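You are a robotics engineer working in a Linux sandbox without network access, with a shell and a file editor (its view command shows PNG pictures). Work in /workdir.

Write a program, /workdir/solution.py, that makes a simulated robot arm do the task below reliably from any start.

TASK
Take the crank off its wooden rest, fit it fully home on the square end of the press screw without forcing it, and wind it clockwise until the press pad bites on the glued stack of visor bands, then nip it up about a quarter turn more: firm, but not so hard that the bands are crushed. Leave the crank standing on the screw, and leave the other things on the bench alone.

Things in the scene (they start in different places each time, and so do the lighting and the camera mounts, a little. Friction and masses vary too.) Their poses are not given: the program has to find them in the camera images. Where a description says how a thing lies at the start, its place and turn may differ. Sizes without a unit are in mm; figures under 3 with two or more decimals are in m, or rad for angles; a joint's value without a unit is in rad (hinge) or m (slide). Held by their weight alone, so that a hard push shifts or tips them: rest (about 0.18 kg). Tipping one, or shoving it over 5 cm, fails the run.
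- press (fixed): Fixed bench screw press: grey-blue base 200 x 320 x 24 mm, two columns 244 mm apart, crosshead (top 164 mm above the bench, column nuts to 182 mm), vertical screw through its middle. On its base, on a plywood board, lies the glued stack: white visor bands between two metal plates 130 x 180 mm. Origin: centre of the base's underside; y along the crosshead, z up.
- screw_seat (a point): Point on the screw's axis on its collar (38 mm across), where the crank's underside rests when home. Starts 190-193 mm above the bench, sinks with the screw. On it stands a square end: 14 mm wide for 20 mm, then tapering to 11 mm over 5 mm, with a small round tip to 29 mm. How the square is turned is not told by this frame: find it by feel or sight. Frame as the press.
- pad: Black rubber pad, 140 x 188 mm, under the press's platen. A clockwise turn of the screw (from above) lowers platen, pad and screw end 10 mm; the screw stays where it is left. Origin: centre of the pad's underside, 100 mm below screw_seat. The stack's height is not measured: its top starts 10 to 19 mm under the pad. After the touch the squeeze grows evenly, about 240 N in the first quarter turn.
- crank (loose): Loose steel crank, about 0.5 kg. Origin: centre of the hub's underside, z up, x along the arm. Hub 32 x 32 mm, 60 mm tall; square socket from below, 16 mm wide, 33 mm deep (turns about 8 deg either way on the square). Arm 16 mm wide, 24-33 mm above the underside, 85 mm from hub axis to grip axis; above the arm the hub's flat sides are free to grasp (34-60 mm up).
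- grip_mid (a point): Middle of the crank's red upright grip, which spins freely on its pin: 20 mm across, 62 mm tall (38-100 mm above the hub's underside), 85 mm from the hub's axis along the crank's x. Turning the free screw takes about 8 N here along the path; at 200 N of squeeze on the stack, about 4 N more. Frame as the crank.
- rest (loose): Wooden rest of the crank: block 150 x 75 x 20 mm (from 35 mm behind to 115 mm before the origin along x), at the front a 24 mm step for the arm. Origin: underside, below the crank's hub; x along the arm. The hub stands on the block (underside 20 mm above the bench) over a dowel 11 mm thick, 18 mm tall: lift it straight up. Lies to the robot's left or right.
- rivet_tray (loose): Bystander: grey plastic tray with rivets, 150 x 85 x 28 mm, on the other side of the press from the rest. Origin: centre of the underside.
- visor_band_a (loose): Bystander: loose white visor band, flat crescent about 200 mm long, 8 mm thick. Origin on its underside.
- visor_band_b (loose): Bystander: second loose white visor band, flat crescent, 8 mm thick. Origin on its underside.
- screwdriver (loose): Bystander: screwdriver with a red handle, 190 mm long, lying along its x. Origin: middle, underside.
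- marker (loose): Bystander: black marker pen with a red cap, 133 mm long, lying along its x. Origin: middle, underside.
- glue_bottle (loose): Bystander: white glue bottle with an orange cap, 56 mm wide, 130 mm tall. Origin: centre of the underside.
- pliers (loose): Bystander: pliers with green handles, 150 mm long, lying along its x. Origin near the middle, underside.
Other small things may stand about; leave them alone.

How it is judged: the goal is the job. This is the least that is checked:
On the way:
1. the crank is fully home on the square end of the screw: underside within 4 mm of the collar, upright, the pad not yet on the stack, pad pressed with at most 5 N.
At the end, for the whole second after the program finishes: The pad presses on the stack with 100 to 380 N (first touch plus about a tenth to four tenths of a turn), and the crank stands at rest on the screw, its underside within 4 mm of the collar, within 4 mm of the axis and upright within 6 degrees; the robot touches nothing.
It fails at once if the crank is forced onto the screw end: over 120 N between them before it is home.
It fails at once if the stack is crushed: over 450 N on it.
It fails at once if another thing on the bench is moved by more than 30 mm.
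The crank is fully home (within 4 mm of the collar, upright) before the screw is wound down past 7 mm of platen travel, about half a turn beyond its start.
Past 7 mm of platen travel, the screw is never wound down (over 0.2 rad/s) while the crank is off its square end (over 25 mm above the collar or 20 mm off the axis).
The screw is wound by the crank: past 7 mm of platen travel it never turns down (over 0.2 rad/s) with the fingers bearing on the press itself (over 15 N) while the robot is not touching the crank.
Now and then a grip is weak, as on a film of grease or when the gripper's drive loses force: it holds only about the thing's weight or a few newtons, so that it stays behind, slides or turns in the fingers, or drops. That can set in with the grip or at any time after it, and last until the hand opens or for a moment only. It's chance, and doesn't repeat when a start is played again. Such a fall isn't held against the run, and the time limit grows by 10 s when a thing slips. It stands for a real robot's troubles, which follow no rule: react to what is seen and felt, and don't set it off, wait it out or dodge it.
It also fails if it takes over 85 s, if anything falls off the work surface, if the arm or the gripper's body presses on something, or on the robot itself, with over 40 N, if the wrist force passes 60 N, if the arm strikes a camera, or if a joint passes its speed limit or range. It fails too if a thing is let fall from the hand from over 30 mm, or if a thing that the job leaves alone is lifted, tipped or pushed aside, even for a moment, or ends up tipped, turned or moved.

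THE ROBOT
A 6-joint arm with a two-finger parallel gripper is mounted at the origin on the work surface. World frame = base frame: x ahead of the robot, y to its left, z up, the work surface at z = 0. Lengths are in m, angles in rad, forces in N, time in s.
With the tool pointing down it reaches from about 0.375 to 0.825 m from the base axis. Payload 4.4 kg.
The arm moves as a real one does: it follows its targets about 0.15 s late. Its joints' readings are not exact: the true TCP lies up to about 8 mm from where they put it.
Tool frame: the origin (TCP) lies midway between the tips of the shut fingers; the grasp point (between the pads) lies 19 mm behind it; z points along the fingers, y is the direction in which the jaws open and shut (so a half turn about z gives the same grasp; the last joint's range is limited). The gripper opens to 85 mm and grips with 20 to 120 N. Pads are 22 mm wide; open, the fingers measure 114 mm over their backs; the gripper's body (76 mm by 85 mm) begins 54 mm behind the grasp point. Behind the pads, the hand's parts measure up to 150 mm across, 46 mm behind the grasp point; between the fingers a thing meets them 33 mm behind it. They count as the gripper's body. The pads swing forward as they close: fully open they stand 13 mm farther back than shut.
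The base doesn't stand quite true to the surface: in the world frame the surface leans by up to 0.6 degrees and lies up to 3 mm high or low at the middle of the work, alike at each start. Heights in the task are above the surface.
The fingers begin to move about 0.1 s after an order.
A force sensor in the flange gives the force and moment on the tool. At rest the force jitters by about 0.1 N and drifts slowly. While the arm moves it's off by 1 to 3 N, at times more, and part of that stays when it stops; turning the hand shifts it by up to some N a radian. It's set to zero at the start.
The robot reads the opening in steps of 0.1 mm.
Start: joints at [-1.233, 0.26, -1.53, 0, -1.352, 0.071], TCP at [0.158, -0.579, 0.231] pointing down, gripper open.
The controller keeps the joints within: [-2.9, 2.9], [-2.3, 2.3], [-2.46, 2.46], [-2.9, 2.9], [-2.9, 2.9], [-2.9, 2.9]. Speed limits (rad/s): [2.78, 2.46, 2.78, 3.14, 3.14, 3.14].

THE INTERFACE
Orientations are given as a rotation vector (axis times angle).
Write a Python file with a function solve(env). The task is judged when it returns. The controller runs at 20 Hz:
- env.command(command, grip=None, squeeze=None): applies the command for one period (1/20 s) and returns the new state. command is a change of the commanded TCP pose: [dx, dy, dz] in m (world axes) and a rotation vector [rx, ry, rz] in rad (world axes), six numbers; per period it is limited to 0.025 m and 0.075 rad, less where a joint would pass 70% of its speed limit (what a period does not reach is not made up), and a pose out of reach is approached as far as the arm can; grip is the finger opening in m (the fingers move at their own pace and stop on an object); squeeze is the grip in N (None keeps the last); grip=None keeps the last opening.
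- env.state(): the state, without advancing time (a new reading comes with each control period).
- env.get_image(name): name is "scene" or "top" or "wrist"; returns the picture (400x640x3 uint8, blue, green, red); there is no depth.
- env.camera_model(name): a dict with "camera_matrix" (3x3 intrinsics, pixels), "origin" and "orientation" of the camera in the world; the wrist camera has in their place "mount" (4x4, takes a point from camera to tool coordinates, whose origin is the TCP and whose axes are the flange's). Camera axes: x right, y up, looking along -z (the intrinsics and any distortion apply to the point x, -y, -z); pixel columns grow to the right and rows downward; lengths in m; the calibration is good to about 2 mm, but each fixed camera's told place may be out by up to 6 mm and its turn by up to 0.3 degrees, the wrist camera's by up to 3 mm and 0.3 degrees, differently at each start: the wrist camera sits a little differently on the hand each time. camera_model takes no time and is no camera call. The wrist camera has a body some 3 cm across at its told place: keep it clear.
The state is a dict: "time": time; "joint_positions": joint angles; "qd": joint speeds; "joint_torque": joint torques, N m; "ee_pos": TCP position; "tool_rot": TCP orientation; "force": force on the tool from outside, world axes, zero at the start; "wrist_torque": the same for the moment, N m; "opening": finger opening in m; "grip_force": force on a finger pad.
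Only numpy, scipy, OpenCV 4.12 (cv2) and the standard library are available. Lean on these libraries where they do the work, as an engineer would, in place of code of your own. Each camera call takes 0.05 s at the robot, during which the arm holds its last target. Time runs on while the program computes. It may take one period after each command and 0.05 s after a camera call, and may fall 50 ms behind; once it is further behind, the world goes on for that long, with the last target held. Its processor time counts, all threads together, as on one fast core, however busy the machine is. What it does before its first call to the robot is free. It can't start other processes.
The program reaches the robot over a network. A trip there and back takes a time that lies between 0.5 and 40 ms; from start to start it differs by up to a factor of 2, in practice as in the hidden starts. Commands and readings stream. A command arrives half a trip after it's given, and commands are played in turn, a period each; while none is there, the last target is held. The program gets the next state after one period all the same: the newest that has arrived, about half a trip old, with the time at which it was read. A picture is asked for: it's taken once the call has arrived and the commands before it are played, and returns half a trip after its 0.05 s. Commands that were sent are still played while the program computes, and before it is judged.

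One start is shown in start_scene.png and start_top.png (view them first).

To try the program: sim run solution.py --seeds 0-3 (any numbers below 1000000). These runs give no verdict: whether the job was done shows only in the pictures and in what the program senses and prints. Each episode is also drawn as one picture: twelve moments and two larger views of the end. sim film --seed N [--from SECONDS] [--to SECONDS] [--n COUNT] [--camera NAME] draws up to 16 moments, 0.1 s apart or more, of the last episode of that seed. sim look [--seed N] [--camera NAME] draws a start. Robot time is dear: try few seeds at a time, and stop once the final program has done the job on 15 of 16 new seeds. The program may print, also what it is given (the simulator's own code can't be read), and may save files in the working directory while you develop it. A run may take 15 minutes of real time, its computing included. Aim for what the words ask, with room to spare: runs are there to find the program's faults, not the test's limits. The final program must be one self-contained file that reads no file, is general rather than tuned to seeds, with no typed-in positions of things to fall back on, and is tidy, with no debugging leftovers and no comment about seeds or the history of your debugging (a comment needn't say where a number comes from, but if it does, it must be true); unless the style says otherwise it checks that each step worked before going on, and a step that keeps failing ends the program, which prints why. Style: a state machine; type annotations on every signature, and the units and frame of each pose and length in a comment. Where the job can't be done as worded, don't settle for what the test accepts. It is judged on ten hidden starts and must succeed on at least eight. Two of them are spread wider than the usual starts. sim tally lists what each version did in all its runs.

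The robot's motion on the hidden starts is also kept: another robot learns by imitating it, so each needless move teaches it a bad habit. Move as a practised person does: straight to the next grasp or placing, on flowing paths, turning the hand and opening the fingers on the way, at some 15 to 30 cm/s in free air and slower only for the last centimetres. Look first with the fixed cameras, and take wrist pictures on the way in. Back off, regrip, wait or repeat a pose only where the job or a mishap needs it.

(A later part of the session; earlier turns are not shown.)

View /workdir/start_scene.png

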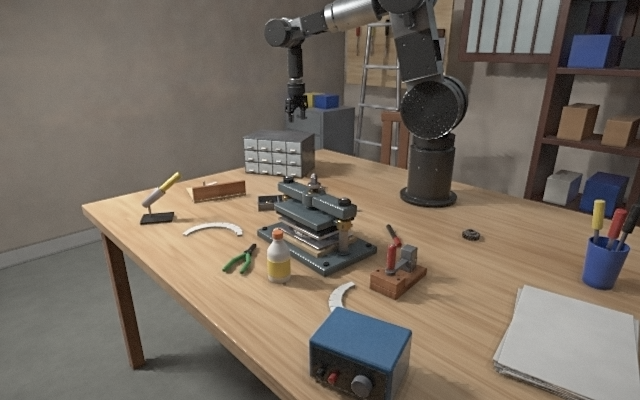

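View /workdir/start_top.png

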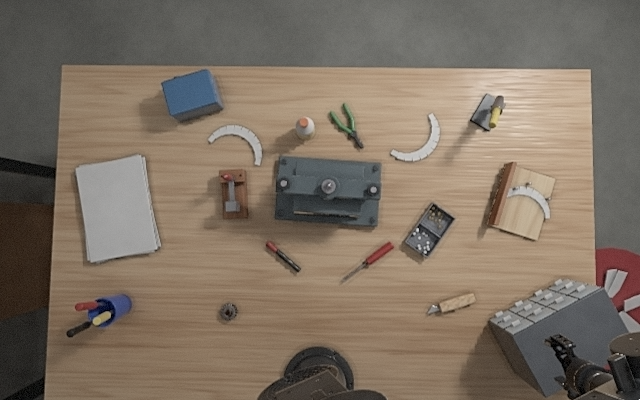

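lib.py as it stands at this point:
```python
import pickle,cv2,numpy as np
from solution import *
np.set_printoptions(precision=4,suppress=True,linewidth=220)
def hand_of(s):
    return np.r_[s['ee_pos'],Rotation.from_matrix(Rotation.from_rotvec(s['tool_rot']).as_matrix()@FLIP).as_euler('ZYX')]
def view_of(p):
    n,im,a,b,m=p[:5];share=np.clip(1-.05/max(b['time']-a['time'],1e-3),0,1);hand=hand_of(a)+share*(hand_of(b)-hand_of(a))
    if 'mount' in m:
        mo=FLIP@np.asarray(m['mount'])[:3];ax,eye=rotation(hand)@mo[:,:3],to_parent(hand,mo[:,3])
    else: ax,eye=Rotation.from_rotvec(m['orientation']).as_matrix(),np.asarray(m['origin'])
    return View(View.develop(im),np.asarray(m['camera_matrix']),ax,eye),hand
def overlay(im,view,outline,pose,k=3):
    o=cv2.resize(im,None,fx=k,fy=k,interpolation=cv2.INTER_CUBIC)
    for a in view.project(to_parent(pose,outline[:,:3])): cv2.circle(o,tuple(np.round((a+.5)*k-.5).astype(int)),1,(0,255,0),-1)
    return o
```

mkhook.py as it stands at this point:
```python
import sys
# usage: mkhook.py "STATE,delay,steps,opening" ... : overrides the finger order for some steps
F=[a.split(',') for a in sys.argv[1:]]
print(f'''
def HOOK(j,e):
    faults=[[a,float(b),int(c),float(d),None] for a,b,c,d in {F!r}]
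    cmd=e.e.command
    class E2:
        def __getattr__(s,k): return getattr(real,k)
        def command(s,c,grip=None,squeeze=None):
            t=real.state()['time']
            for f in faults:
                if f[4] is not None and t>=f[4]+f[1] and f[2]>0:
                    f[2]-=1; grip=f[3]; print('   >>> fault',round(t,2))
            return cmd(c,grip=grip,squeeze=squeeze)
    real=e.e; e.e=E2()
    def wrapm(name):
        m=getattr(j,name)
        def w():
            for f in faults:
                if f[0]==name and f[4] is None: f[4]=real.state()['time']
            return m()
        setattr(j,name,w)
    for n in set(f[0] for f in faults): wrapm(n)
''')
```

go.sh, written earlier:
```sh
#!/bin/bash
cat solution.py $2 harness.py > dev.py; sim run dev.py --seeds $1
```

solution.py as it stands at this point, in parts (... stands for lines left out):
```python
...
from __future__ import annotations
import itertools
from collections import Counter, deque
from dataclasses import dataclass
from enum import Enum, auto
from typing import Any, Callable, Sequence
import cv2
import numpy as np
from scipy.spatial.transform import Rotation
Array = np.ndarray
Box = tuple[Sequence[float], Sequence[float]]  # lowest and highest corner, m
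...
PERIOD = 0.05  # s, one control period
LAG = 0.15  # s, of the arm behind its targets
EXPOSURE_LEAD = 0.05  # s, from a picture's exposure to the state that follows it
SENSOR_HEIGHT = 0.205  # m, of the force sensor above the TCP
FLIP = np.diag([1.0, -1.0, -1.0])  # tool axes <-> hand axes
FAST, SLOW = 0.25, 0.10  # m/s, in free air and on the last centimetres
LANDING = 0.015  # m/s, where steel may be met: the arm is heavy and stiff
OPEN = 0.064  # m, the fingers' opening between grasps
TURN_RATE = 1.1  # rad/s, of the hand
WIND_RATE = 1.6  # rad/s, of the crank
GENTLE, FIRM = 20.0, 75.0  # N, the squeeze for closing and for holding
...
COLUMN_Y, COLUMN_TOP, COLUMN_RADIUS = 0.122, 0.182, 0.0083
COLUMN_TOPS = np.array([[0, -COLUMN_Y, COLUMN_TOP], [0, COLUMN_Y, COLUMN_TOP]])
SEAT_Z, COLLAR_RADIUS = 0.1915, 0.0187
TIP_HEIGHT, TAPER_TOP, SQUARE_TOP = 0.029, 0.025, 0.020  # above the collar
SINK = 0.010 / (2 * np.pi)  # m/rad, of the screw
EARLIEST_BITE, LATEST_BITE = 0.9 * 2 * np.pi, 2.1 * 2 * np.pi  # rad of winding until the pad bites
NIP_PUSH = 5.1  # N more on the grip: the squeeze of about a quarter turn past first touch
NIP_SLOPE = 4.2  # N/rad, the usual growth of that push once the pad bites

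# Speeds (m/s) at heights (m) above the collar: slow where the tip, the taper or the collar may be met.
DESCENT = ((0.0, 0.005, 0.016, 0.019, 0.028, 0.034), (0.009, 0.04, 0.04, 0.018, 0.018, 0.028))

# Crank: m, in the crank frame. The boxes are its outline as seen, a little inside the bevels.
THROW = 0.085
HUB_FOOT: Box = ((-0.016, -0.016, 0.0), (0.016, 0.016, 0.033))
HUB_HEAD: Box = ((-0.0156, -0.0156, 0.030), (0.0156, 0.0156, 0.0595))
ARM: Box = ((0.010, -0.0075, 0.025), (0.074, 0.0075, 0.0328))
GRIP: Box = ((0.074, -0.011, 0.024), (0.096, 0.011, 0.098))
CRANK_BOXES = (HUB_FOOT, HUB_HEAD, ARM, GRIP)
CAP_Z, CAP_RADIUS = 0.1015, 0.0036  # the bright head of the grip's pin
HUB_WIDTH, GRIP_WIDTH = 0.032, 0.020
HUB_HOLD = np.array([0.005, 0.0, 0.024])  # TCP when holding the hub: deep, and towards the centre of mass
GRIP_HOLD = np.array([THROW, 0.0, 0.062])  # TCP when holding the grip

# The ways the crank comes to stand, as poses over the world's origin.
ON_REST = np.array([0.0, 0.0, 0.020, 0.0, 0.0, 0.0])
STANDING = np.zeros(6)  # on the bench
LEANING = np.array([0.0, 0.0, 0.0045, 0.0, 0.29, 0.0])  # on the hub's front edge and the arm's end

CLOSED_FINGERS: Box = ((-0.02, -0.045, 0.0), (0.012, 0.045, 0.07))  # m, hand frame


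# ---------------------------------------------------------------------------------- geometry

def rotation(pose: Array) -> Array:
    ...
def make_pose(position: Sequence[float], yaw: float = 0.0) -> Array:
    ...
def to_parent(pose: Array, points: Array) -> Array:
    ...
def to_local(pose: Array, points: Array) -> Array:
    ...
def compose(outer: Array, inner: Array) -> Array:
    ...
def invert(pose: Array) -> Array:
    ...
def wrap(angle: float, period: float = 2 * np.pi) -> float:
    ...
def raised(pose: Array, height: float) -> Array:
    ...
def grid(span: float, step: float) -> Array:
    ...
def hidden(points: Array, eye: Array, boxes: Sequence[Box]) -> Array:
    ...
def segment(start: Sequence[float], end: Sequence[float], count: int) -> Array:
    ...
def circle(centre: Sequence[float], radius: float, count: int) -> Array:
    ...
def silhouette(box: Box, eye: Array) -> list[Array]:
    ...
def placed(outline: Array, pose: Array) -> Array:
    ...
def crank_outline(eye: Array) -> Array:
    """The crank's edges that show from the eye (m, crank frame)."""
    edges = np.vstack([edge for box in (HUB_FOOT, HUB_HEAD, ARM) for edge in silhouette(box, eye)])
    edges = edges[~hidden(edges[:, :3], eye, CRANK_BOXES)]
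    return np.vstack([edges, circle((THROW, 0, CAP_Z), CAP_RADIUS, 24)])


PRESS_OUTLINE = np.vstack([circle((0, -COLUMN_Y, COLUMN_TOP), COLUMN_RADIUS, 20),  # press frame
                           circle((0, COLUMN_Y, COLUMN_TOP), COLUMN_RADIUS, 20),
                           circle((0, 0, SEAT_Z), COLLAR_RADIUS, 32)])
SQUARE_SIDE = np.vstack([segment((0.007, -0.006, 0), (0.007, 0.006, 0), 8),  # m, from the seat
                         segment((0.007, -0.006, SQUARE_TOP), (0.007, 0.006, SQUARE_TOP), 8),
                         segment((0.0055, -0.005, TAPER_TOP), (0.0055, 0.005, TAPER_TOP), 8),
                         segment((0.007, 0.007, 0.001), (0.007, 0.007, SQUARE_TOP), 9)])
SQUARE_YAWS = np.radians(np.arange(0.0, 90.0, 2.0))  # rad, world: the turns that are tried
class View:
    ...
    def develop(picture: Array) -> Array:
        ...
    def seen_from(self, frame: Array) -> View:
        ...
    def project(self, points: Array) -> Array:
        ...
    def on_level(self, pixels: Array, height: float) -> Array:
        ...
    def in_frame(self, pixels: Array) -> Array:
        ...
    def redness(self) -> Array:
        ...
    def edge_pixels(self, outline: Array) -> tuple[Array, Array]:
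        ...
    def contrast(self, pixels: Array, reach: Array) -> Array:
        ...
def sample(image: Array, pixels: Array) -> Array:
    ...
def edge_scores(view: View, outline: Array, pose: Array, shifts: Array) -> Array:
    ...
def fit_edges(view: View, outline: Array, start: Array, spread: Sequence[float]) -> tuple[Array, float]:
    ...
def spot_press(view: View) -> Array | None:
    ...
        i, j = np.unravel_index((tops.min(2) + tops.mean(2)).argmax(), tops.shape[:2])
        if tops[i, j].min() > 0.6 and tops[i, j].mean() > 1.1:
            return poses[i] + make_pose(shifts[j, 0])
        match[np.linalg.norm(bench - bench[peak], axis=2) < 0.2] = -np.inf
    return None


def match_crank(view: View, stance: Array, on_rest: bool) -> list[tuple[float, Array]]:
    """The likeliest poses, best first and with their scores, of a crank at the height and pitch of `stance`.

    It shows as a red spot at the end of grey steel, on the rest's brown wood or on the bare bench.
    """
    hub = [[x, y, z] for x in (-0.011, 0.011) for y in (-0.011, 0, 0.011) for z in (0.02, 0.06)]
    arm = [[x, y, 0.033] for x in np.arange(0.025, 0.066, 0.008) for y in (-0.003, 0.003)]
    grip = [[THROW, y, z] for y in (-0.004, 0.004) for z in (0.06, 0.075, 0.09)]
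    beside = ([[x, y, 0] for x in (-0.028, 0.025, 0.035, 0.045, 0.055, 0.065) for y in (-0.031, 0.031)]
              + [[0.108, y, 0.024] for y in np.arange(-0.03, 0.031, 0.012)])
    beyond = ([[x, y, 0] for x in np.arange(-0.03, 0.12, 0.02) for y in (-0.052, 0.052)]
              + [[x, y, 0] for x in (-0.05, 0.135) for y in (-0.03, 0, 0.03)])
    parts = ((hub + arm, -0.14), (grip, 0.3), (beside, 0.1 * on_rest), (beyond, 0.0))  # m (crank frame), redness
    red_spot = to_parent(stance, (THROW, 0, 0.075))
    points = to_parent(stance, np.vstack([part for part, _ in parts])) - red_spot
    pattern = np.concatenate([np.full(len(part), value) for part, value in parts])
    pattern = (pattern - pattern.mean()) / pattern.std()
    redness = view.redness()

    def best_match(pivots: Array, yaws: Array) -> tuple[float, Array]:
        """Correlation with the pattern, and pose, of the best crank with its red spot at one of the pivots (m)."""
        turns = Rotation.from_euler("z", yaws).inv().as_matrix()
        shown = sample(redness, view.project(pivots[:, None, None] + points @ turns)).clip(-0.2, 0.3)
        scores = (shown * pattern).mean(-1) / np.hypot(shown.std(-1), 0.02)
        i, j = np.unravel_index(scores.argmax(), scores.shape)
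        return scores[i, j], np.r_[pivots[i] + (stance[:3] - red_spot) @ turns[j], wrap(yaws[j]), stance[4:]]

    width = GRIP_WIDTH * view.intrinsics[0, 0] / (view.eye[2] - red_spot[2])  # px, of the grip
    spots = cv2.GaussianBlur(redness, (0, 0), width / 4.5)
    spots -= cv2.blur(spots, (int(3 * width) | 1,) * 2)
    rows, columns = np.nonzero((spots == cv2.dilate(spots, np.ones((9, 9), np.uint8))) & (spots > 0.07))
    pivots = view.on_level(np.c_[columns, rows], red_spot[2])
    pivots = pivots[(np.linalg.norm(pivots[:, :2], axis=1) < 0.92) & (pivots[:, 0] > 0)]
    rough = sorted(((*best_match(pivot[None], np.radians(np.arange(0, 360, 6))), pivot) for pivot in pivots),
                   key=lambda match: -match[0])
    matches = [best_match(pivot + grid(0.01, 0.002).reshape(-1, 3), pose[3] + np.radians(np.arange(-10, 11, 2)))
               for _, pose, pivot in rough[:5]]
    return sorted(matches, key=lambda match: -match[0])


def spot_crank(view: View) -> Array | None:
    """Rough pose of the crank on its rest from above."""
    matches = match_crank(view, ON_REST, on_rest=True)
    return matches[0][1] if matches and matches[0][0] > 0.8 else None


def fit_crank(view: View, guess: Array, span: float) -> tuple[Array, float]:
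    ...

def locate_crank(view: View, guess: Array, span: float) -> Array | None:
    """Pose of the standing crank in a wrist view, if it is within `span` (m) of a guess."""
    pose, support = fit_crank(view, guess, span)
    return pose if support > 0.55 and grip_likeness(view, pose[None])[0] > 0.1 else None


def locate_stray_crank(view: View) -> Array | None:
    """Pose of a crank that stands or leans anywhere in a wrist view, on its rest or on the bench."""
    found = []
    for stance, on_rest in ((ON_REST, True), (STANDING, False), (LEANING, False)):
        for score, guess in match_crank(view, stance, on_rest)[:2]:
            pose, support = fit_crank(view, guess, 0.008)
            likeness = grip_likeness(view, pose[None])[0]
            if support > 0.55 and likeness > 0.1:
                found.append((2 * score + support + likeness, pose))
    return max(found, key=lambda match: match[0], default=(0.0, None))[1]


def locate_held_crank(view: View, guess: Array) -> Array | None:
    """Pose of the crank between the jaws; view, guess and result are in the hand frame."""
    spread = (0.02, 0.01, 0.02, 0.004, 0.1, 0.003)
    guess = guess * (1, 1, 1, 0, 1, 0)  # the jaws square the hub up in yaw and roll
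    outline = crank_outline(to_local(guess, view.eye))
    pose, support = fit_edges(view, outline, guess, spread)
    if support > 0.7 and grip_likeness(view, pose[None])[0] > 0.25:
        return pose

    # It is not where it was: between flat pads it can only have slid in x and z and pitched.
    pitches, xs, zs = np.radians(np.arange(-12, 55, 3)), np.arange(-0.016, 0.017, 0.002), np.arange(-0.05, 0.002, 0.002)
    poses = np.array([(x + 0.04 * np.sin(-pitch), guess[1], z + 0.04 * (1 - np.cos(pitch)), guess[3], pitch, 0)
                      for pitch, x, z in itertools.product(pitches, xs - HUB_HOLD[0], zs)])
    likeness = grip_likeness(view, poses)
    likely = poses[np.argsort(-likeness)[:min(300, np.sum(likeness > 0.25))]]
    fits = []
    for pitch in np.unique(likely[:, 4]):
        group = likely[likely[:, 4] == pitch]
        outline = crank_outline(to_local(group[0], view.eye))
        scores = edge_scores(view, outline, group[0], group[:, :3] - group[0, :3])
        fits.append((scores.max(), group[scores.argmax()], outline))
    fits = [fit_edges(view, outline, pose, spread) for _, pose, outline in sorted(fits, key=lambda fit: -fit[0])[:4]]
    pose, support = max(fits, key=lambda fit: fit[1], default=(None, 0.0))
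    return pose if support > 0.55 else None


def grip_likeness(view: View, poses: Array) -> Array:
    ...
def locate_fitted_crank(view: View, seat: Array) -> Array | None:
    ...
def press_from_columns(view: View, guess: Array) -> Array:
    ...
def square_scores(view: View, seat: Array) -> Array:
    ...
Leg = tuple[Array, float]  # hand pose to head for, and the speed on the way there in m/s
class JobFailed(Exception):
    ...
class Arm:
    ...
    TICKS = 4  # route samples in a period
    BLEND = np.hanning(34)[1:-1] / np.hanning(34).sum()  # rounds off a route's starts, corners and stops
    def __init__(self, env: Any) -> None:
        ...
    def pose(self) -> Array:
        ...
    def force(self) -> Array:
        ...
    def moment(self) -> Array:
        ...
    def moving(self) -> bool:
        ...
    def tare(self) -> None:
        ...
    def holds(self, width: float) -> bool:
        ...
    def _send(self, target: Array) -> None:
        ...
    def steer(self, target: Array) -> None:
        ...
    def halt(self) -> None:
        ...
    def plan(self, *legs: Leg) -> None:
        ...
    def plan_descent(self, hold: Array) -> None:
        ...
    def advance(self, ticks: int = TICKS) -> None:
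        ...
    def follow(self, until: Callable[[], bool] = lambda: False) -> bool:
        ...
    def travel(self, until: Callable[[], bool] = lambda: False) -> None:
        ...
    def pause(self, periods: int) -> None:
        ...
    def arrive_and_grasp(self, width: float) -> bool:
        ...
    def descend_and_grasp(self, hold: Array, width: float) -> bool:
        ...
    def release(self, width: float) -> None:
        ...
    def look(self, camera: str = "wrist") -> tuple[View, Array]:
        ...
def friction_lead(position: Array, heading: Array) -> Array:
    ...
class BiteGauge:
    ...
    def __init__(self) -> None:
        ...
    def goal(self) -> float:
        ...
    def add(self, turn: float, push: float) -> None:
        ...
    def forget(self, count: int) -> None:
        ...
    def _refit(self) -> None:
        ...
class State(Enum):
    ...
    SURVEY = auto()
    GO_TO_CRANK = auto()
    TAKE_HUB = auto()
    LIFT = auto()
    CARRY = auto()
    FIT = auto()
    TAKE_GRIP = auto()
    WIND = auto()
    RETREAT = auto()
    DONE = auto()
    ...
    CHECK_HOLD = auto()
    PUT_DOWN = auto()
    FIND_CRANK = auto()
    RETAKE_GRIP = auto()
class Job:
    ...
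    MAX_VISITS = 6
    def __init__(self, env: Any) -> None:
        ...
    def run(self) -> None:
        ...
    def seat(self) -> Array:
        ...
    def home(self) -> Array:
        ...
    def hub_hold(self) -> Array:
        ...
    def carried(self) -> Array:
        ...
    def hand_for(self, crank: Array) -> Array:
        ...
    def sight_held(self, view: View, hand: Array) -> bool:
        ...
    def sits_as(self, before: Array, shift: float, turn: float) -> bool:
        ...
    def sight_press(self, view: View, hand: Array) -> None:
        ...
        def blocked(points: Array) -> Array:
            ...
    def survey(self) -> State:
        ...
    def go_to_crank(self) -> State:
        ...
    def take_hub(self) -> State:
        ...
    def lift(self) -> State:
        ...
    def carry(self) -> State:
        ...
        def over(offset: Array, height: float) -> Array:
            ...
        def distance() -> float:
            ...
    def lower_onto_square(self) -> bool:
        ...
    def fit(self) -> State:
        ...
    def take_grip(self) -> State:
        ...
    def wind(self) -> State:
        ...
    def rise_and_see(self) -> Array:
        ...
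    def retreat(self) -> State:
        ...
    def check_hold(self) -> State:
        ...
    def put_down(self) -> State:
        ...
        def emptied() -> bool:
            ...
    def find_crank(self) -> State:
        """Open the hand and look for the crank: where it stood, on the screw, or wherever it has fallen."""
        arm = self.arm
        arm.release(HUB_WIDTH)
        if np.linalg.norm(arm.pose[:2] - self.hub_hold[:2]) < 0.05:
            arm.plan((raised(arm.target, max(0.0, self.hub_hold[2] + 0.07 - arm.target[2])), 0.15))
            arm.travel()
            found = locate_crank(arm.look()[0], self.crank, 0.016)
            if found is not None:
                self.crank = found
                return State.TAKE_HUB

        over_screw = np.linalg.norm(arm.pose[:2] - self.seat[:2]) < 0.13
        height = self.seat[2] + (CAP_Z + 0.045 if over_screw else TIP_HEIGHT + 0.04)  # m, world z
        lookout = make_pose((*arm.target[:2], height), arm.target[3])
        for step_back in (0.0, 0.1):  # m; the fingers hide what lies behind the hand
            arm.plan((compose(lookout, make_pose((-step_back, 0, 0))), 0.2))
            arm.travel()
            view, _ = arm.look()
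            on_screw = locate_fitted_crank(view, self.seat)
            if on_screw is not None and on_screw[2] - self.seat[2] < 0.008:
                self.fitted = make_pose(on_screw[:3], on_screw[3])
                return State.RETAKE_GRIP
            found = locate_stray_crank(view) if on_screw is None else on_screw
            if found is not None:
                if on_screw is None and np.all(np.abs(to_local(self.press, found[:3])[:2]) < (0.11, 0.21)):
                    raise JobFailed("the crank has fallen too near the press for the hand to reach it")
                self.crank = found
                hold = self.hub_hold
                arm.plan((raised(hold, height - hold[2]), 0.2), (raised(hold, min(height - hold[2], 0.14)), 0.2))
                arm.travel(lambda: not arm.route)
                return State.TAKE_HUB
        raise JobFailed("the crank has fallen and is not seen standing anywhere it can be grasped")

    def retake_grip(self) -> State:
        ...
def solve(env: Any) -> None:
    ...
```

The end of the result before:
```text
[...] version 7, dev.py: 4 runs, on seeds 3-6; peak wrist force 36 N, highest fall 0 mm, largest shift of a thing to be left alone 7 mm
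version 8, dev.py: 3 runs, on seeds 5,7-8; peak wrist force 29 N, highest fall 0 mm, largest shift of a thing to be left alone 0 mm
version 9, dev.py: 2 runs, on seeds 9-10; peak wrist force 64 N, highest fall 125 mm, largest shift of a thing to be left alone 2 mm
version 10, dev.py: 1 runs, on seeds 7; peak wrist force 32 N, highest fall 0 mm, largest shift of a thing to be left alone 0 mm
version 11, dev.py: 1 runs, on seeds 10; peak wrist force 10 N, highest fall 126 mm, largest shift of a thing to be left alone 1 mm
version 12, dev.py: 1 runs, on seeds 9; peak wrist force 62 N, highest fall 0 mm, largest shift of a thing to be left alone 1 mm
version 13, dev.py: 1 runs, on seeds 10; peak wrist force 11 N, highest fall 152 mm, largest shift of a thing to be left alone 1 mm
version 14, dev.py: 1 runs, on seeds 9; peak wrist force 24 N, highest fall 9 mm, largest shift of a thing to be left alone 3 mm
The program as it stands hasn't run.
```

```bash
cd /workdir && cp solution.py old2.py && python3 - <<'E'
s=open('solution.py').read()
s=s.replace('''HUB_HEAD: Box = ((-0.0156, -0.0156, 0.030), (0.0156, 0.0156, 0.0595))
ARM: Box = ((0.010, -0.0075, 0.025), (0.074, 0.0075, 0.0328))
''','''HUB_HEAD: Box = ((-0.0154, -0.0154, 0.030), (0.0154, 0.0154, 0.0592))
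ARM: Box = ((0.010, -0.0078, 0.0247), (0.074, 0.0078, 0.0335))
''')
s=s.replace('''CAP_Z, CAP_RADIUS = 0.1015, 0.0036  # the bright head of the grip's pin
''','''KNOB, KNOB_RADIUS = np.array([THROW, 0.0, 0.0916]), 0.0094  # the grip's round top
CAP_Z, CAP_RADIUS = 0.1016, 0.0035  # the bright head of the grip's pin
''')
s=s.replace('''    edges = edges[~hidden(edges[:, :3], eye, CRANK_BOXES)]
    return np.vstack([edges, circle((THROW, 0, CAP_Z), CAP_RADIUS, 24)])
''','''    ray = eye - KNOB
    facing = np.r_[KNOB, np.arctan2(ray[1], ray[0]), np.arctan2(np.hypot(*ray[:2]), ray[2]), 0.0]  # z to the eye
    rim = placed(circle((0, 0, 0), KNOB_RADIUS, 36), facing)
    return np.vstack([edges[~hidden(edges[:, :3], eye, CRANK_BOXES)], rim[rim[:, 2] > KNOB[2]],
                      circle((THROW, 0, CAP_Z), CAP_RADIUS, 16)])
''')
open('solution.py','w').write(s)
E
cat > chk.py <<'E'
from lib import *
import solution as S, sys
FN=['7676722','7914848','8523249','8673207','8674707','8678756','9196174','9185586','9199317','9824074','9880488']
sup=[]
fe=S.fit_edges
def f(*a):
    r=fe(*a);sup.append(round(r[1],2));return r
S.fit_edges=f
for fn in FN:
    P=pickle.load(open(f'd/r_{fn}.pkl','rb'))['pics'];print(fn)
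    for k in (1,2):
        v,h=view_of(P[k]);sup.clear();r=locate_crank(v,P[k][6],.022 if k==1 else .004);print('  rest',r,sup)
    held=P[3][7]
    for k in range(3,len(P)-1):
        if abs(P[k][3]['opening']-.031)<.0012:
            v,h=view_of(P[k]);sup.clear();r=locate_held_crank(v.seen_from(h),held);print('  held',r,sup)
            if r is not None: held=r
E
python3 chk.py
```

```text
7676722
  rest [0.3369 0.3571 0.0262 0.1512 0.0006 0.0001] [0.84]
  rest [0.3367 0.357  0.0266 0.151  0.0013 0.0002] [0.83]
  held [-0.0019 -0.0004 -0.0236  0.0014  0.0079  0.0033] [0.84]
  held [-0.0015 -0.0004 -0.0232  0.0009  0.0026  0.0017] [0.8]
  held [-0.0014 -0.0003 -0.0232  0.0014  0.0021  0.0024] [0.84]
  held [-0.0019 -0.0003 -0.0235  0.0003  0.007   0.0032] [0.84]
  held [-0.0019 -0.0003 -0.0235  0.0004  0.007   0.0035] [0.8]
  held [-0.0016 -0.0004 -0.0232  0.0005  0.0048  0.002 ] [0.8]
7914848
  rest [ 0.5819 -0.2278  0.0237 -0.2007  0.0004 -0.0001] [0.82]
  rest [ 0.5816 -0.228   0.0239 -0.1958  0.0013  0.0009] [0.8]
  held [-0.0015  0.0025 -0.0232 -0.0054  0.0025  0.0044] [0.83]
  held [-0.0008  0.0023 -0.0229 -0.0034 -0.0037  0.0021] [0.82]
  held [-0.0013  0.0025 -0.0227 -0.0053  0.0007  0.0022] [0.85]
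  held [-0.0012  0.0025 -0.0226 -0.0059 -0.0002  0.0023] [0.86]
  held [-0.0014  0.0025 -0.0227 -0.0063  0.0016  0.0026] [0.86]
  held [-0.0014  0.0026 -0.0227 -0.0061  0.0005  0.0031] [0.78]
8523249
  rest [ 0.3626  0.2645  0.0245  0.2099  0.0001 -0.0003] [0.86]
  rest [0.3622 0.2644 0.0232 0.2127 0.0008 0.0009] [0.83]
  held [-0.0048  0.0001 -0.0235 -0.0039  0.0064  0.0015] [0.87]
  held [-0.0045  0.0002 -0.0228 -0.0031  0.0039  0.0011] [0.77]
  held [-0.0047  0.0001 -0.0235 -0.0045  0.0054  0.0016] [0.85]
  held [-0.0045  0.0001 -0.0233 -0.0038  0.004   0.0013] [0.83]
  held [-0.0044  0.0002 -0.0234 -0.0031  0.0034  0.0026] [0.88]
  held [-0.0042  0.0001 -0.0232 -0.0041  0.001   0.0006] [0.82]
  held [-0.0034  0.0001 -0.0226 -0.0019 -0.0059 -0.0011] [0.87]
8673207
  rest [ 0.4226  0.3098  0.0256  0.3215  0.0003 -0.0002] [0.85]
  rest [ 0.4226  0.3098  0.0245  0.3228  0.0012 -0.0003] [0.77]
  held [-0.0057  0.0004 -0.0236 -0.0055  0.0091  0.0039] [0.88]
  held [-0.0057  0.0004 -0.023  -0.0055  0.009   0.0033] [0.86]
  held [-0.0057  0.0004 -0.0233 -0.0058  0.0093  0.0036] [0.83]
  held [-0.0053  0.0005 -0.0231 -0.005   0.0054  0.0033] [0.84]
  held [-0.0055  0.0004 -0.0234 -0.0044  0.0064  0.0037] [0.88]
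  held [-0.0052  0.0005 -0.0233 -0.0039  0.0047  0.0042] [0.81]
8674707
  rest [0.5614 0.2299 0.0231 0.021  0.0001 0.0002] [0.88]
  rest [0.5613 0.2298 0.0229 0.0245 0.0006 0.0007] [0.79]
  held [-0.005   0.0006 -0.0244 -0.0031  0.0045  0.0024] [0.86]
  held [-0.0044  0.0007 -0.0238 -0.0031 -0.0012  0.0019] [0.84]
  held [-0.0053  0.0006 -0.0242 -0.0042  0.0073  0.0027] [0.88]
  held [-0.005   0.0007 -0.0242 -0.004   0.0052  0.0027] [0.84]
  held [-0.0047  0.0007 -0.0239 -0.0037  0.0036  0.0015] [0.86]
  held [-0.0044  0.0006 -0.0237 -0.0028  0.001   0.0006] [0.88]
8678756
  rest [ 0.3989  0.4116  0.0263 -0.6103  0.0006  0.0013] [0.9]
  rest [ 0.3997  0.4115  0.0297 -0.616   0.0004  0.0012] [0.91]
  held [-0.0077 -0.0006 -0.0272 -0.001   0.0565  0.0005] [0.63, 0.86, 0.88, 0.88, 0.88]
  held [-0.0077 -0.0008 -0.0277  0.0004  0.059  -0.0003] [0.89]
  held [-0.0077 -0.0008 -0.0277  0.0008  0.0592  0.0004] [0.87]
  held [-0.0077 -0.0008 -0.0277  0.0009  0.0591  0.0004] [0.91]
  held [-0.0078 -0.0007 -0.0277  0.0003  0.0596  0.0004] [0.88]
  held [-0.0078 -0.0008 -0.0275  0.0009  0.0628 -0.0001] [0.87]
9196174
  rest [0.4159 0.3626 0.0237 0.1772 0.0003 0.0003] [0.82]
  rest [0.4156 0.3629 0.0222 0.1784 0.0012 0.0001] [0.89]
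  held [-0.0058 -0.0005 -0.024  -0.0017  0.0094  0.0016] [0.82]
  held [-0.0057 -0.0005 -0.0239 -0.0019  0.0078  0.0012] [0.75]
  held [-0.0059 -0.0005 -0.0238 -0.0018  0.01    0.0013] [0.72]
  held [-0.0059 -0.0005 -0.0241 -0.0018  0.0094  0.0019] [0.75]
  held [-0.0056 -0.0005 -0.0238 -0.0006  0.0082  0.0023] [0.82]
  held [-0.0049 -0.0003 -0.0233  0.0011  0.0019  0.0024] [0.82]
9185586
  rest [ 0.5598 -0.3471  0.0256  0.9116  0.0008 -0.0006] [0.72]
  rest [ 0.5592 -0.3461  0.0244  0.8938  0.0014 -0.0018] [0.84]
  held [-0.0051  0.0015 -0.0247  0.0005  0.0058  0.0025] [0.87]
  held [-0.0053  0.0012 -0.0245 -0.0006  0.0093  0.0004] [0.85]
  held [-0.0054  0.001  -0.0246 -0.0007  0.0102 -0.0008] [0.88]
  held [-0.0055  0.001  -0.0246 -0.0006  0.0105 -0.0004] [0.86]
  held [-0.0055  0.0011 -0.0246 -0.0011  0.0107  0.0001] [0.88]
  held [-0.0046  0.0012 -0.0239 -0.0017  0.0031 -0.0017] [0.81]
  held [-0.0042  0.0013 -0.0234 -0.0004 -0.     -0.0019] [0.84]
9199317
  rest [ 0.3828  0.3353  0.0267 -0.1619  0.0007  0.0008] [0.98]
  rest [ 0.3828  0.3354  0.0253 -0.1627  0.0019 -0.0008] [0.91]
  held [-0.0054  0.0013 -0.0247 -0.0048  0.0074  0.001 ] [0.8]
  held [-0.0044  0.0017 -0.0239 -0.0066 -0.0013  0.001 ] [0.85]
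  held [-0.0044  0.0017 -0.0239 -0.0063 -0.0021  0.0012] [0.82]
  held [-0.0045  0.0018 -0.0239 -0.0062 -0.0012  0.0019] [0.82]
  held [-0.0055  0.0015 -0.0246 -0.006   0.0078  0.0028] [0.82]
  held [-0.0052  0.0016 -0.0243 -0.0049  0.0059  0.0027] [0.75]
9824074
  rest [ 0.4493 -0.3709  0.0214 -0.0326 -0.0001 -0.0002] [0.89]
  rest [ 0.4481 -0.3719  0.0222 -0.0371  0.0009 -0.0004] [0.92]
  held [-0.0052  0.0023 -0.024  -0.0086 -0.0005  0.0032] [0.74]
9880488
  rest [ 0.4709 -0.3285  0.0227 -0.2427  0.0002  0.0001] [0.78]
  rest [ 0.4703 -0.3283  0.0232 -0.252   0.0009  0.0002] [0.77]
  held [-0.0047 -0.0003 -0.0437  0.0008 -0.006   0.0002] [0.42, 0.91, 0.88, 0.89, 0.72]
  held [-0.0053 -0.0008 -0.0243  0.0011  0.0026  0.0007] [0.54, 0.87, 0.65, 0.9, 0.64]
  held [-0.0054 -0.0009 -0.0242  0.0023  0.0036  0.0005] [0.83]
  held [-0.0056 -0.0009 -0.0243  0.0016  0.0053  0.0009] [0.85]
  held [-0.0055 -0.0009 -0.0243  0.002   0.0044  0.0007] [0.88]
  held [-0.0052 -0.0008 -0.0243  0.0008  0.001  -0.0002] [0.82]
  held [-0.0047 -0.0006 -0.0238  0.0017 -0.0019  0.0002] [0.82]
```

```bash
cd /workdir && cat > st.py <<'E'
from lib import *
import solution as S
c=[]
for fn in ('9697927','9824074'):
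    P=pickle.load(open(f'd/r_{fn}.pkl','rb'))['pics']
    for k in (5,6,7):
        v,h=view_of(P[k]);print(fn,k,h)
        best=None
        for stance,on in ((ON_REST,True),(STANDING,False),(LEANING,False)):
            for sc,g in match_crank(v,stance,on)[:2]:
                p,s=fit_crank(v,g,.008);l=grip_likeness(v,p[None])[0];print('  ',round(sc,2),g,'->',p,round(s,2),round(l,2))
                if best is None or 2*sc+s+l>best[0]: best=(2*sc+s+l,p)
        c.append(overlay(P[k][1],v,crank_outline(to_local(best[1],v.eye)),best[1],1) if best else P[k][1])
cv2.imwrite('m.png',np.vstack([np.hstack(c[:3]),np.hstack(c[3:])]))
E
python3 st.py
```

View /workdir/m.png

```text
9697927 5 [ 0.5483 -0.21    0.2584 -0.2791 -0.0083 -0.    ]
   0.9 [ 0.5686 -0.2635  0.02   -0.1396  0.      0.    ] -> [ 0.5681 -0.2619  0.0122 -0.1486  0.0005 -0.0001] 0.52 -0.19
   0.78 [ 0.6272 -0.1459  0.02    2.8623  0.      0.    ] -> [ 0.634  -0.145   0.0239  2.852  -0.0002 -0.0001] 0.26 0.12
   0.97 [ 0.5678 -0.2654  0.     -0.1396  0.      0.    ] -> [ 0.563  -0.2681 -0.0165 -0.1251  0.0002 -0.0006] 0.55 -0.07
   0.82 [ 0.6229 -0.1449  0.      2.8274  0.      0.    ] -> [ 0.6262 -0.1356 -0.0032  2.8447  0.0002  0.    ] 0.18 0.14
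   0.91 [ 0.5587 -0.2644  0.0045 -0.2094  0.29    0.    ] -> [ 0.5527 -0.2611  0.0043 -0.2094  0.2918  0.0042] 0.83 0.33
   0.83 [ 0.6305 -0.4342  0.0045 -2.0944  0.29    0.    ] -> [ 0.6331 -0.4336  0.0014 -2.1957  0.2998 -0.0023] 0.11 0.08
9697927 6 [ 0.5497 -0.2084  0.3304 -0.2793 -0.0041  0.    ]
   0.9 [ 0.5688 -0.2615  0.02   -0.1396  0.      0.    ] -> [ 0.572  -0.2662  0.0154 -0.1018  0.     -0.0007] 0.51 0.07
   0.78 [ 0.6263 -0.1446  0.02    2.8623  0.      0.    ] -> [ 0.6289 -0.143   0.0182  2.7813  0.0001 -0.0003] 0.27 0.13
   0.98 [ 0.5656 -0.2648  0.     -0.1396  0.      0.    ] -> [ 0.5639 -0.2632  0.0024 -0.1389  0.0004 -0.0008] 0.61 -0.13
   0.81 [ 0.6256 -0.1417  0.      2.8623  0.      0.    ] -> [ 0.6313 -0.1361 -0.0301  3.0236 -0.0004 -0.0003] 0.44 -0.15
   0.91 [ 0.5599 -0.26    0.0045 -0.2793  0.29    0.    ] -> [ 0.5519 -0.2615  0.0004 -0.2176  0.2966 -0.0135] 0.72 0.24
   0.83 [ 0.5906 -0.4263  0.0045 -2.1642  0.29    0.    ] -> [ 0.598  -0.4247  0.0056 -2.3181  0.2972  0.0047] 0.13 0.03
9697927 7 [ 0.4544 -0.18    0.3402 -0.2793 -0.0074  0.    ]
   0.84 [ 0.5601 -0.2597  0.02   -0.1396  0.      0.    ] -> [ 0.5612 -0.2643 -0.002  -0.1668 -0.     -0.0004] 0.38 0.1
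   0.78 [ 0.6198 -0.1436  0.02    2.8623  0.      0.    ] -> [ 0.6279 -0.1425  0.0175  3.0105 -0.0006 -0.0003] 0.35 0.05
   0.9 [ 0.565  -0.264   0.     -0.1396  0.      0.    ] -> [ 0.5673 -0.2711 -0.0291 -0.142   0.0003 -0.0006] 0.49 0.03
   0.81 [ 0.6198 -0.1388  0.      2.8623  0.      0.    ] -> [ 0.6274 -0.1411 -0.0031  2.9869 -0.0005 -0.0003] 0.38 0.04
   0.91 [ 0.5533 -0.2628  0.0045 -0.1745  0.29    0.    ] -> [ 0.5534 -0.2648 -0.0128 -0.2181  0.3157 -0.0082] 0.48 0.02
   0.82 [0.3463 0.1547 0.0045 0.2094 0.29   0.    ] -> [ 0.3538  0.1462  0.0024  0.268   0.304  -0.0065] 0.25 -0.08
9824074 5 [ 0.5472 -0.211   0.2571 -0.2769 -0.0436  0.005 ]
   0.87 [ 0.5821 -0.2734  0.02   -0.1047  0.      0.    ] -> [ 0.5872 -0.2742  0.0184 -0.0925  0.001   0.0004] 0.46 0.04
   0.78 [ 0.6261 -0.1453  0.02    2.8623  0.      0.    ] -> [ 0.6223 -0.1393  0.0169  2.8377 -0.     -0.    ] 0.25 0.14
   0.94 [ 0.5846 -0.2808  0.     -0.0698  0.      0.    ] -> [ 0.584  -0.2771 -0.0001 -0.0741  0.001   0.0002] 0.47 -0.08
   0.81 [ 0.6236 -0.1457  0.      2.8274  0.      0.    ] -> [ 0.6239 -0.1319 -0.0119  2.8466  0.0002  0.0002] 0.25 0.15
   0.89 [ 0.7688 -0.3507  0.0045  2.5831  0.29    0.    ] -> [ 0.7774 -0.3485  0.0016  2.6372  0.2847 -0.002 ] 0.09 0.17
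   0.83 [ 0.6298 -0.4385  0.0045 -2.234   0.29    0.    ] -> [ 0.6334 -0.4467 -0.0026 -2.377   0.3144  0.0002] 0.14 0.07
9824074 6 [ 0.5482 -0.2085  0.2607 -0.2798 -0.0096 -0.    ]
   0.87 [ 0.5837 -0.2747  0.02   -0.0698  0.      0.    ] -> [ 0.5892 -0.2754  0.0126 -0.0789  0.0011 -0.0002] 0.54 0.07
   0.78 [ 0.6264 -0.1448  0.02    2.8623  0.      0.    ] -> [ 0.6335 -0.1457  0.0258  2.8365  0.     -0.0003] 0.27 0.13
   0.95 [ 0.5862 -0.2792  0.     -0.0698  0.      0.    ] -> [ 0.5902 -0.277   0.0064 -0.0743  0.0009  0.    ] 0.54 0.08
   0.81 [ 0.625  -0.1411  0.      2.8623  0.      0.    ] -> [ 0.6205 -0.137   0.0052  2.8197 -0.0002  0.0002] 0.24 0.13
   0.89 [ 0.7679 -0.3302  0.0045  2.7227  0.29    0.    ] -> [ 0.7662 -0.3243  0.0134  2.7034  0.3298 -0.0101] 0.15 -0.14
   0.82 [ 0.6229 -0.4305  0.0045 -2.0246  0.29    0.    ] -> [ 0.6319 -0.4233  0.0068 -2.0376  0.2946 -0.0033] 0.16 0.09
9824074 7 [ 0.454  -0.1803  0.2664 -0.2798 -0.005  -0.    ]
   0.78 [ 0.6181 -0.1472  0.02    2.8274  0.      0.    ] -> [ 0.6137 -0.1407  0.0216  2.8187 -0.0006 -0.0005] 0.29 0.11
   0.73 [ 0.4606 -0.1835  0.02    1.1868  0.      0.    ] -> [ 0.455  -0.172   0.0144  1.2625 -0.0003 -0.    ] 0.17 0.11
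   0.82 [ 0.62   -0.1364  0.      2.9322  0.      0.    ] -> [ 0.6285 -0.1421  0.0045  3.0066 -0.0005 -0.0004] 0.34 0.06
   0.81 [ 0.4585 -0.1767  0.      1.2217  0.      0.    ] -> [ 0.4497 -0.1669  0.0001  1.24    0.      0.0001] 0.18 0.1
   0.84 [ 0.5724 -0.4194  0.0045 -2.1293  0.29    0.    ] -> [ 0.5685 -0.418   0.0003 -2.2782  0.3009 -0.003 ] 0.17 0.08
   0.83 [ 0.5762 -0.4314  0.0045 -2.4435  0.29    0.    ] -> [ 0.5866 -0.4297  0.0051 -2.618   0.297  -0.0008] 0.15 0.12
```

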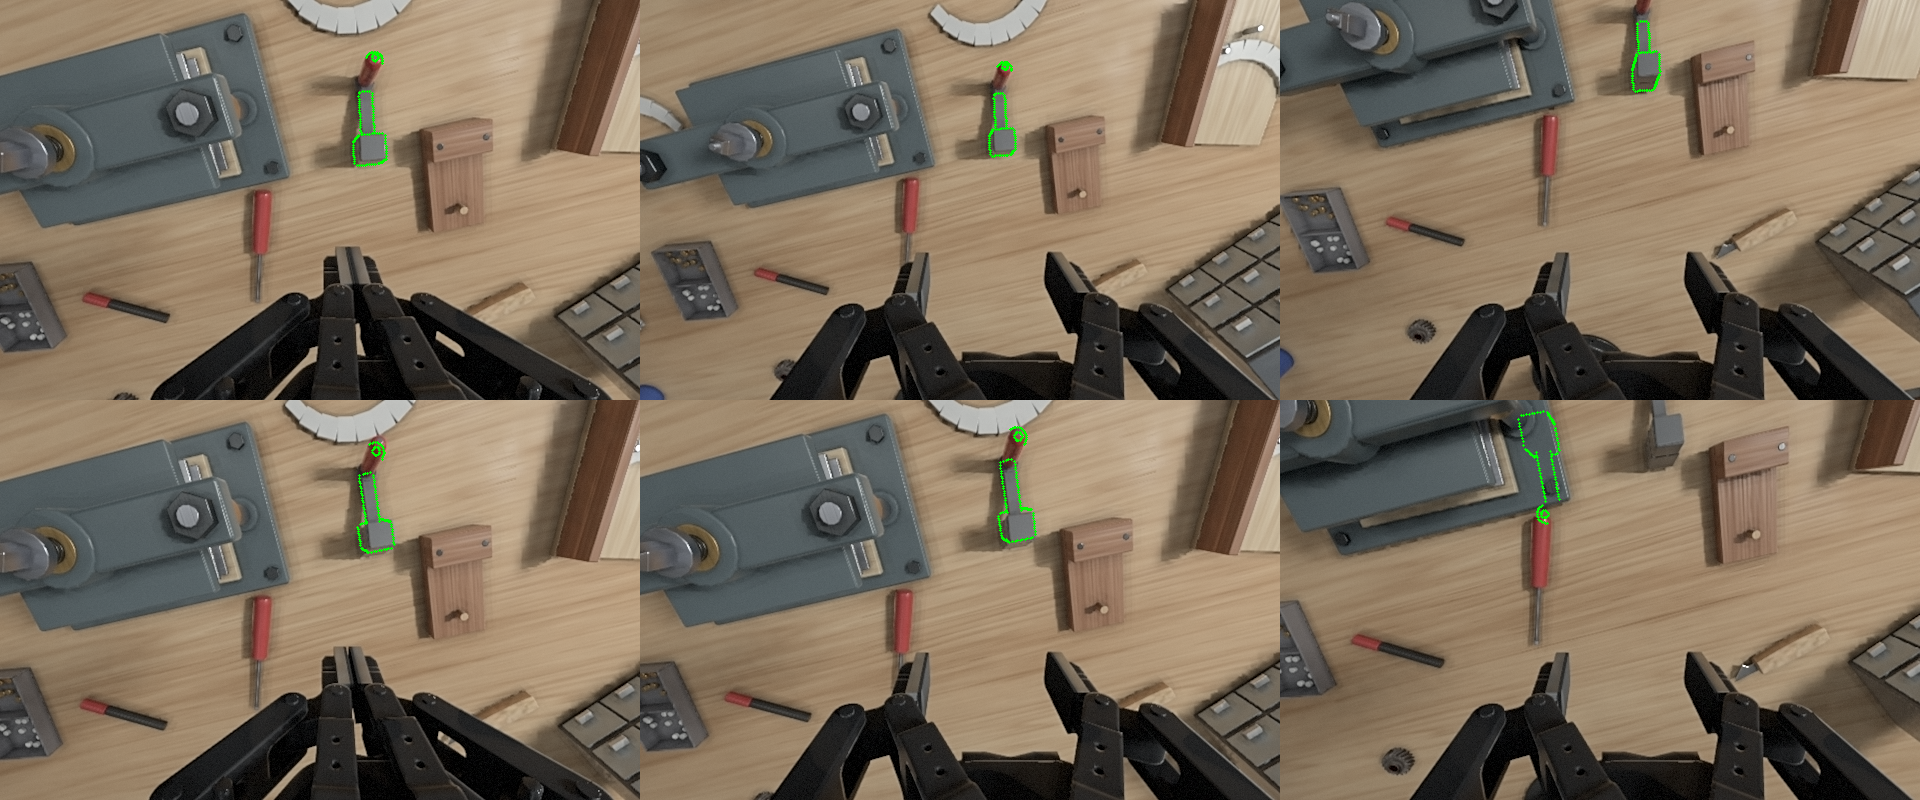

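```bash
cd /workdir && python3 - <<'E'
s=open('solution.py').read()
a=s.index('def locate_stray_crank'); b=s.index('def locate_held_crank')
s=s[:a]+'''def locate_stray_crank(view: View) -> Array | None:
    """Pose of a crank that stands on its rest or leans on the bench, anywhere in a wrist view."""
    middle = np.array([0.01, 0.0, 0.04])  # m, crank frame: stays at the same pixel whatever the stance
    found = []
    for _, rough in match_crank(view, 0.0)[:2] + match_crank(view, REST_TOP)[:1]:
        for stance in (ON_REST, LEANING):
            guess = stance + make_pose((0, 0, 0), rough[3])
            point = to_parent(guess, middle)
            guess[:3] += view.on_level(view.project(to_parent(rough, middle)), point[2]) - point
            pose, support = fit_crank(view, guess, 0.012)
            likeness = grip_likeness(view, pose[None])[0]
            if support > 0.55 and likeness > 0.1 and abs(pose[2] - stance[2]) < 0.012:
                found.append((support + likeness, pose))
    return max(found, key=lambda match: match[0], default=(0.0, None))[1]


'''+s[b:]
s=s.replace('''ON_REST = np.array([0.0, 0.0, 0.020, 0.0, 0.0, 0.0])
STANDING = np.zeros(6)  # on the bench
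LEANING = np.array([0.0, 0.0, 0.0045, 0.0, 0.29, 0.0])  # on the hub's front edge and the arm's end
''','''REST_TOP = 0.020  # m, above the bench
ON_REST = np.array([0.0, 0.0, REST_TOP, 0.0, 0.0, 0.0])
LEANING = np.array([0.0, 0.0, 0.0045, 0.0, 0.29, 0.0])  # on the bench: on the hub's front edge and the arm's end
''')
s=s.replace('''def match_crank(view: View, stance: Array, on_rest: bool) -> list[tuple[float, Array]]:
    """The likeliest poses, best first and with their scores, of a crank at the height and pitch of `stance`.

    It shows as a red spot at the end of grey steel, on the rest's brown wood or on the bare bench.
''','''def match_crank(view: View, height: float) -> list[tuple[float, Array]]:
    """The likeliest poses, best first and with their scores, of an upright crank at a height (m, world).

    It shows as a red spot at the end of grey steel, on the bare bench or, if raised, on the rest's brown wood.
''')
s=s.replace('''(beside, 0.1 * on_rest), (beyond, 0.0))  # m (crank frame), redness
    red_spot = to_parent(stance, (THROW, 0, 0.075))
    points = to_parent(stance, np.vstack([part for part, _ in parts])) - red_spot
''','''(beside, 0.1 * (height > 0)), (beyond, 0.0))  # m (crank frame), redness
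    red_spot = np.array([THROW, 0, 0.075])  # m, crank frame
    points = np.vstack([part for part, _ in parts]) - red_spot
''')
s=s.replace('''np.r_[pivots[i] + (stance[:3] - red_spot) @ turns[j], wrap(yaws[j]), stance[4:]]''','''make_pose(pivots[i] - red_spot @ turns[j], wrap(yaws[j]))''')
s=s.replace('(view.eye[2] - red_spot[2])  # px','(view.eye[2] - height - red_spot[2])  # px')
s=s.replace('np.c_[columns, rows], red_spot[2])','np.c_[columns, rows], height + red_spot[2])')
s=s.replace('match_crank(view, ON_REST, on_rest=True)','match_crank(view, REST_TOP)')
open('solution.py','w').write(s)
E
cat > st.py <<'E'
from lib import *
import solution as S,time
sup=[]
fe=S.fit_edges
def f(*a):
    r=fe(*a);sup.append((round(r[1],2),round(r[0][2],3),round(float(grip_likeness(a[0],r[0][None])[0]),2)));return r
S.fit_edges=f
for fn,ks in (('9697927',(1,5,6,7)),('9824074',(2,5,6,7)),('8678756',(1,2)),('9185586',(1,2))):
    P=pickle.load(open(f'd/r_{fn}.pkl','rb'))['pics']
    for k in ks:
        v,h=view_of(P[k]);sup.clear();t=time.time();r=locate_stray_crank(v);print(fn,k,r,round(time.time()-t,2),np.array(sup).tolist())
    print(spot_crank(view_of(P[0])[0]))
E
python3 st.py
```

```text
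9697927 1 [ 0.4493 -0.3709  0.0212 -0.0312  0.     -0.0001] 0.28 [[0.9, 0.021, 0.53], [0.76, 0.003, 0.51], [0.88, 0.021, 0.53], [0.75, 0.004, 0.52], [0.9, 0.021, 0.53], [0.78, 0.003, 0.52]]
9697927 5 [ 0.5527 -0.2612  0.0043 -0.2101  0.2919  0.0024] 0.31 [[0.5, 0.011, -0.19], [0.82, 0.004, 0.34], [0.28, 0.023, 0.13], [0.32, 0.011, -0.11], [0.52, 0.012, -0.19], [0.83, 0.004, 0.33]]
9697927 6 [ 0.5519 -0.2613  0.0007 -0.2173  0.2968 -0.0115] 0.27 [[0.54, 0.019, 0.05], [0.73, 0.001, 0.24], [0.29, 0.005, 0.12], [0.42, 0.018, 0.09], [0.51, 0.015, 0.07], [0.74, -0.008, 0.12]]
9697927 7 None 0.28 [[0.35, 0.024, 0.13], [0.52, -0.012, 0.02], [0.35, 0.015, 0.05], [0.44, 0.005, 0.1], [0.38, -0.002, 0.1], [0.51, -0.013, 0.02]]
[ 0.4483 -0.3733  0.02    0.0698  0.      0.    ]
9824074 2 [ 0.4482 -0.3719  0.0224 -0.036   0.0009  0.0006] 0.41 [[0.9, 0.022, 0.6], [0.65, 0.002, 0.53], [0.08, 0.023, 0.26], [0.13, -0.006, 0.24], [0.91, 0.022, 0.6], [0.64, 0.003, 0.53]]
9824074 5 [ 0.571  -0.2732  0.0028 -0.1433  0.3008  0.0586] 0.5 [[0.47, 0.018, 0.07], [0.79, 0.003, 0.31], [0.22, 0.029, 0.14], [0.34, 0.016, -0.12], [0.46, 0.018, 0.04], [0.78, 0.003, 0.31]]
9824074 6 [ 0.5728 -0.2756  0.0043 -0.1464  0.2927  0.0018] 0.49 [[0.5, 0.014, -0.05], [0.82, 0.004, 0.31], [0.28, 0.025, 0.13], [0.35, 0.023, 0.1], [0.54, 0.013, 0.07], [0.83, 0.004, 0.31]]
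9824074 7 None 0.48 [[0.35, 0.028, 0.05], [0.41, 0.006, 0.11], [0.16, 0.014, 0.11], [0.2, 0.014, -0.03], [0.29, 0.022, 0.11], [0.36, 0.001, -0.14]]
[ 0.4483 -0.3733  0.02    0.0698  0.      0.    ]
8678756 1 [ 0.3988  0.4115  0.0265 -0.6082  0.0006  0.0018] 0.26 [[0.88, 0.026, 0.52], [0.71, 0.009, 0.18], [0.93, 0.026, 0.52], [0.56, -0.006, 0.43], [0.9, 0.026, 0.52], [0.77, 0.009, 0.23]]
8678756 2 [ 0.3997  0.4115  0.0296 -0.6164  0.0004  0.0011] 0.27 [[0.88, 0.03, 0.57], [0.54, 0.006, 0.49], [0.89, 0.03, 0.57], [0.54, 0.006, 0.48], [0.87, 0.03, 0.57], [0.54, 0.006, 0.49]]
[ 0.3958  0.4093  0.02   -0.6632  0.      0.    ]
9185586 1 [ 0.551  -0.3608  0.0164  0.9015  0.24    0.0022] 0.25 [[0.74, 0.026, 0.52], [0.79, 0.016, 0.52], [0.1, 0.022, 0.09], [0.07, -0.005, 0.13], [0.73, 0.026, 0.52], [0.79, 0.017, 0.52]]
9185586 2 [ 0.5591 -0.3461  0.0244  0.8938  0.0015 -0.0019] 0.24 [[0.8, 0.024, 0.59], [0.62, 0.007, 0.5], [0.07, 0.013, 0.11], [0.11, 0.004, 0.12], [0.79, 0.025, 0.59], [0.62, 0.007, 0.49]]
[ 0.5613 -0.3482  0.02    0.9774  0.      0.    ]
```

```bash
cd /workdir && python3 - <<'E'
s=open('solution.py').read()
s=s.replace('''            likeness = grip_likeness(view, pose[None])[0]
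            if support > 0.55 and likeness > 0.1 and abs(pose[2] - stance[2]) < 0.012:
                found.append((support + likeness, pose))
''','''            likeness, misfit = grip_likeness(view, pose[None])[0], np.abs(pose - stance)
            if support > 0.55 and likeness > 0.1 and misfit[2] < 0.012:
                found.append((support + likeness - 20 * misfit[2] - misfit[4], pose))
''')
s=s.replace('''        for step_back in (0.0, 0.1):  # m; the fingers hide what lies behind the hand
            arm.plan((compose(lookout, make_pose((-step_back, 0, 0))), 0.2))
''','''        for ahead in (0.0, 0.09, -0.09):  # m, along the hand's x
            arm.plan((compose(lookout, make_pose((ahead, 0, 0))), 0.2))
''')
open('solution.py','w').write(s)
E
python3 mkhook.py carry,0.7,4,0.04 > h.py; ./go.sh 10 h.py
```

```text
seed 10: ran (29.39 s, 0.23 s of it while the program computed)
  peaks (forces smoothed over 0.04 s; joint_speed as a share of its limit): {'wrist_N': 55.43, 'joint_speed': 0.51}
  printed:
      0.0 s  SURVEY
      0.1 s  GO_TO_CRANK
      1.8 s  TAKE_HUB
      3.4 s  LIFT
      4.2 s  CARRY
       >>> fault 4.88
       >>> fault 4.93
       >>> fault 4.98
       >>> fault 5.03
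          held None [0.28, 0.36, 0.26, 0.34, 0.35]
      5.2 s  CHECK_HOLD
      5.7 s  FIND_CRANK
          onscrew None []
          stray [ 0.5548 -0.2603  0.0042 -0.1809  0.291  -0.0022] [0.51, 0.87, 0.24, 0.32, 0.49, 0.85]
      7.6 s  TAKE_HUB
      9.5 s  LIFT
     10.3 s  CARRY
     13.0 s  FIT
     14.8 s  TAKE_GRIP
     16.5 s  WIND
     18.4 s  RETAKE_GRIP
     21.0 s  WIND
     27.0 s  RETREAT
    Done after 1.72 turns: the nip added 5.1 N at the grip
    LOG d/r_404519.pkl squares [52, 50, 50] min support {'crank': 0.81, 'held': 0.72, 'onscrew': 0.72}
       held [-0.003   0.0023 -0.0232 -0.0057 -0.0164  0.0007] fitted-home [-0.0009 -0.0023  0.0003  0.0021] bite 1.57 slope 4.23 level 8.9
seed 10 drawn, picture: /workdir/pics/film_25_10.png
1 run
```

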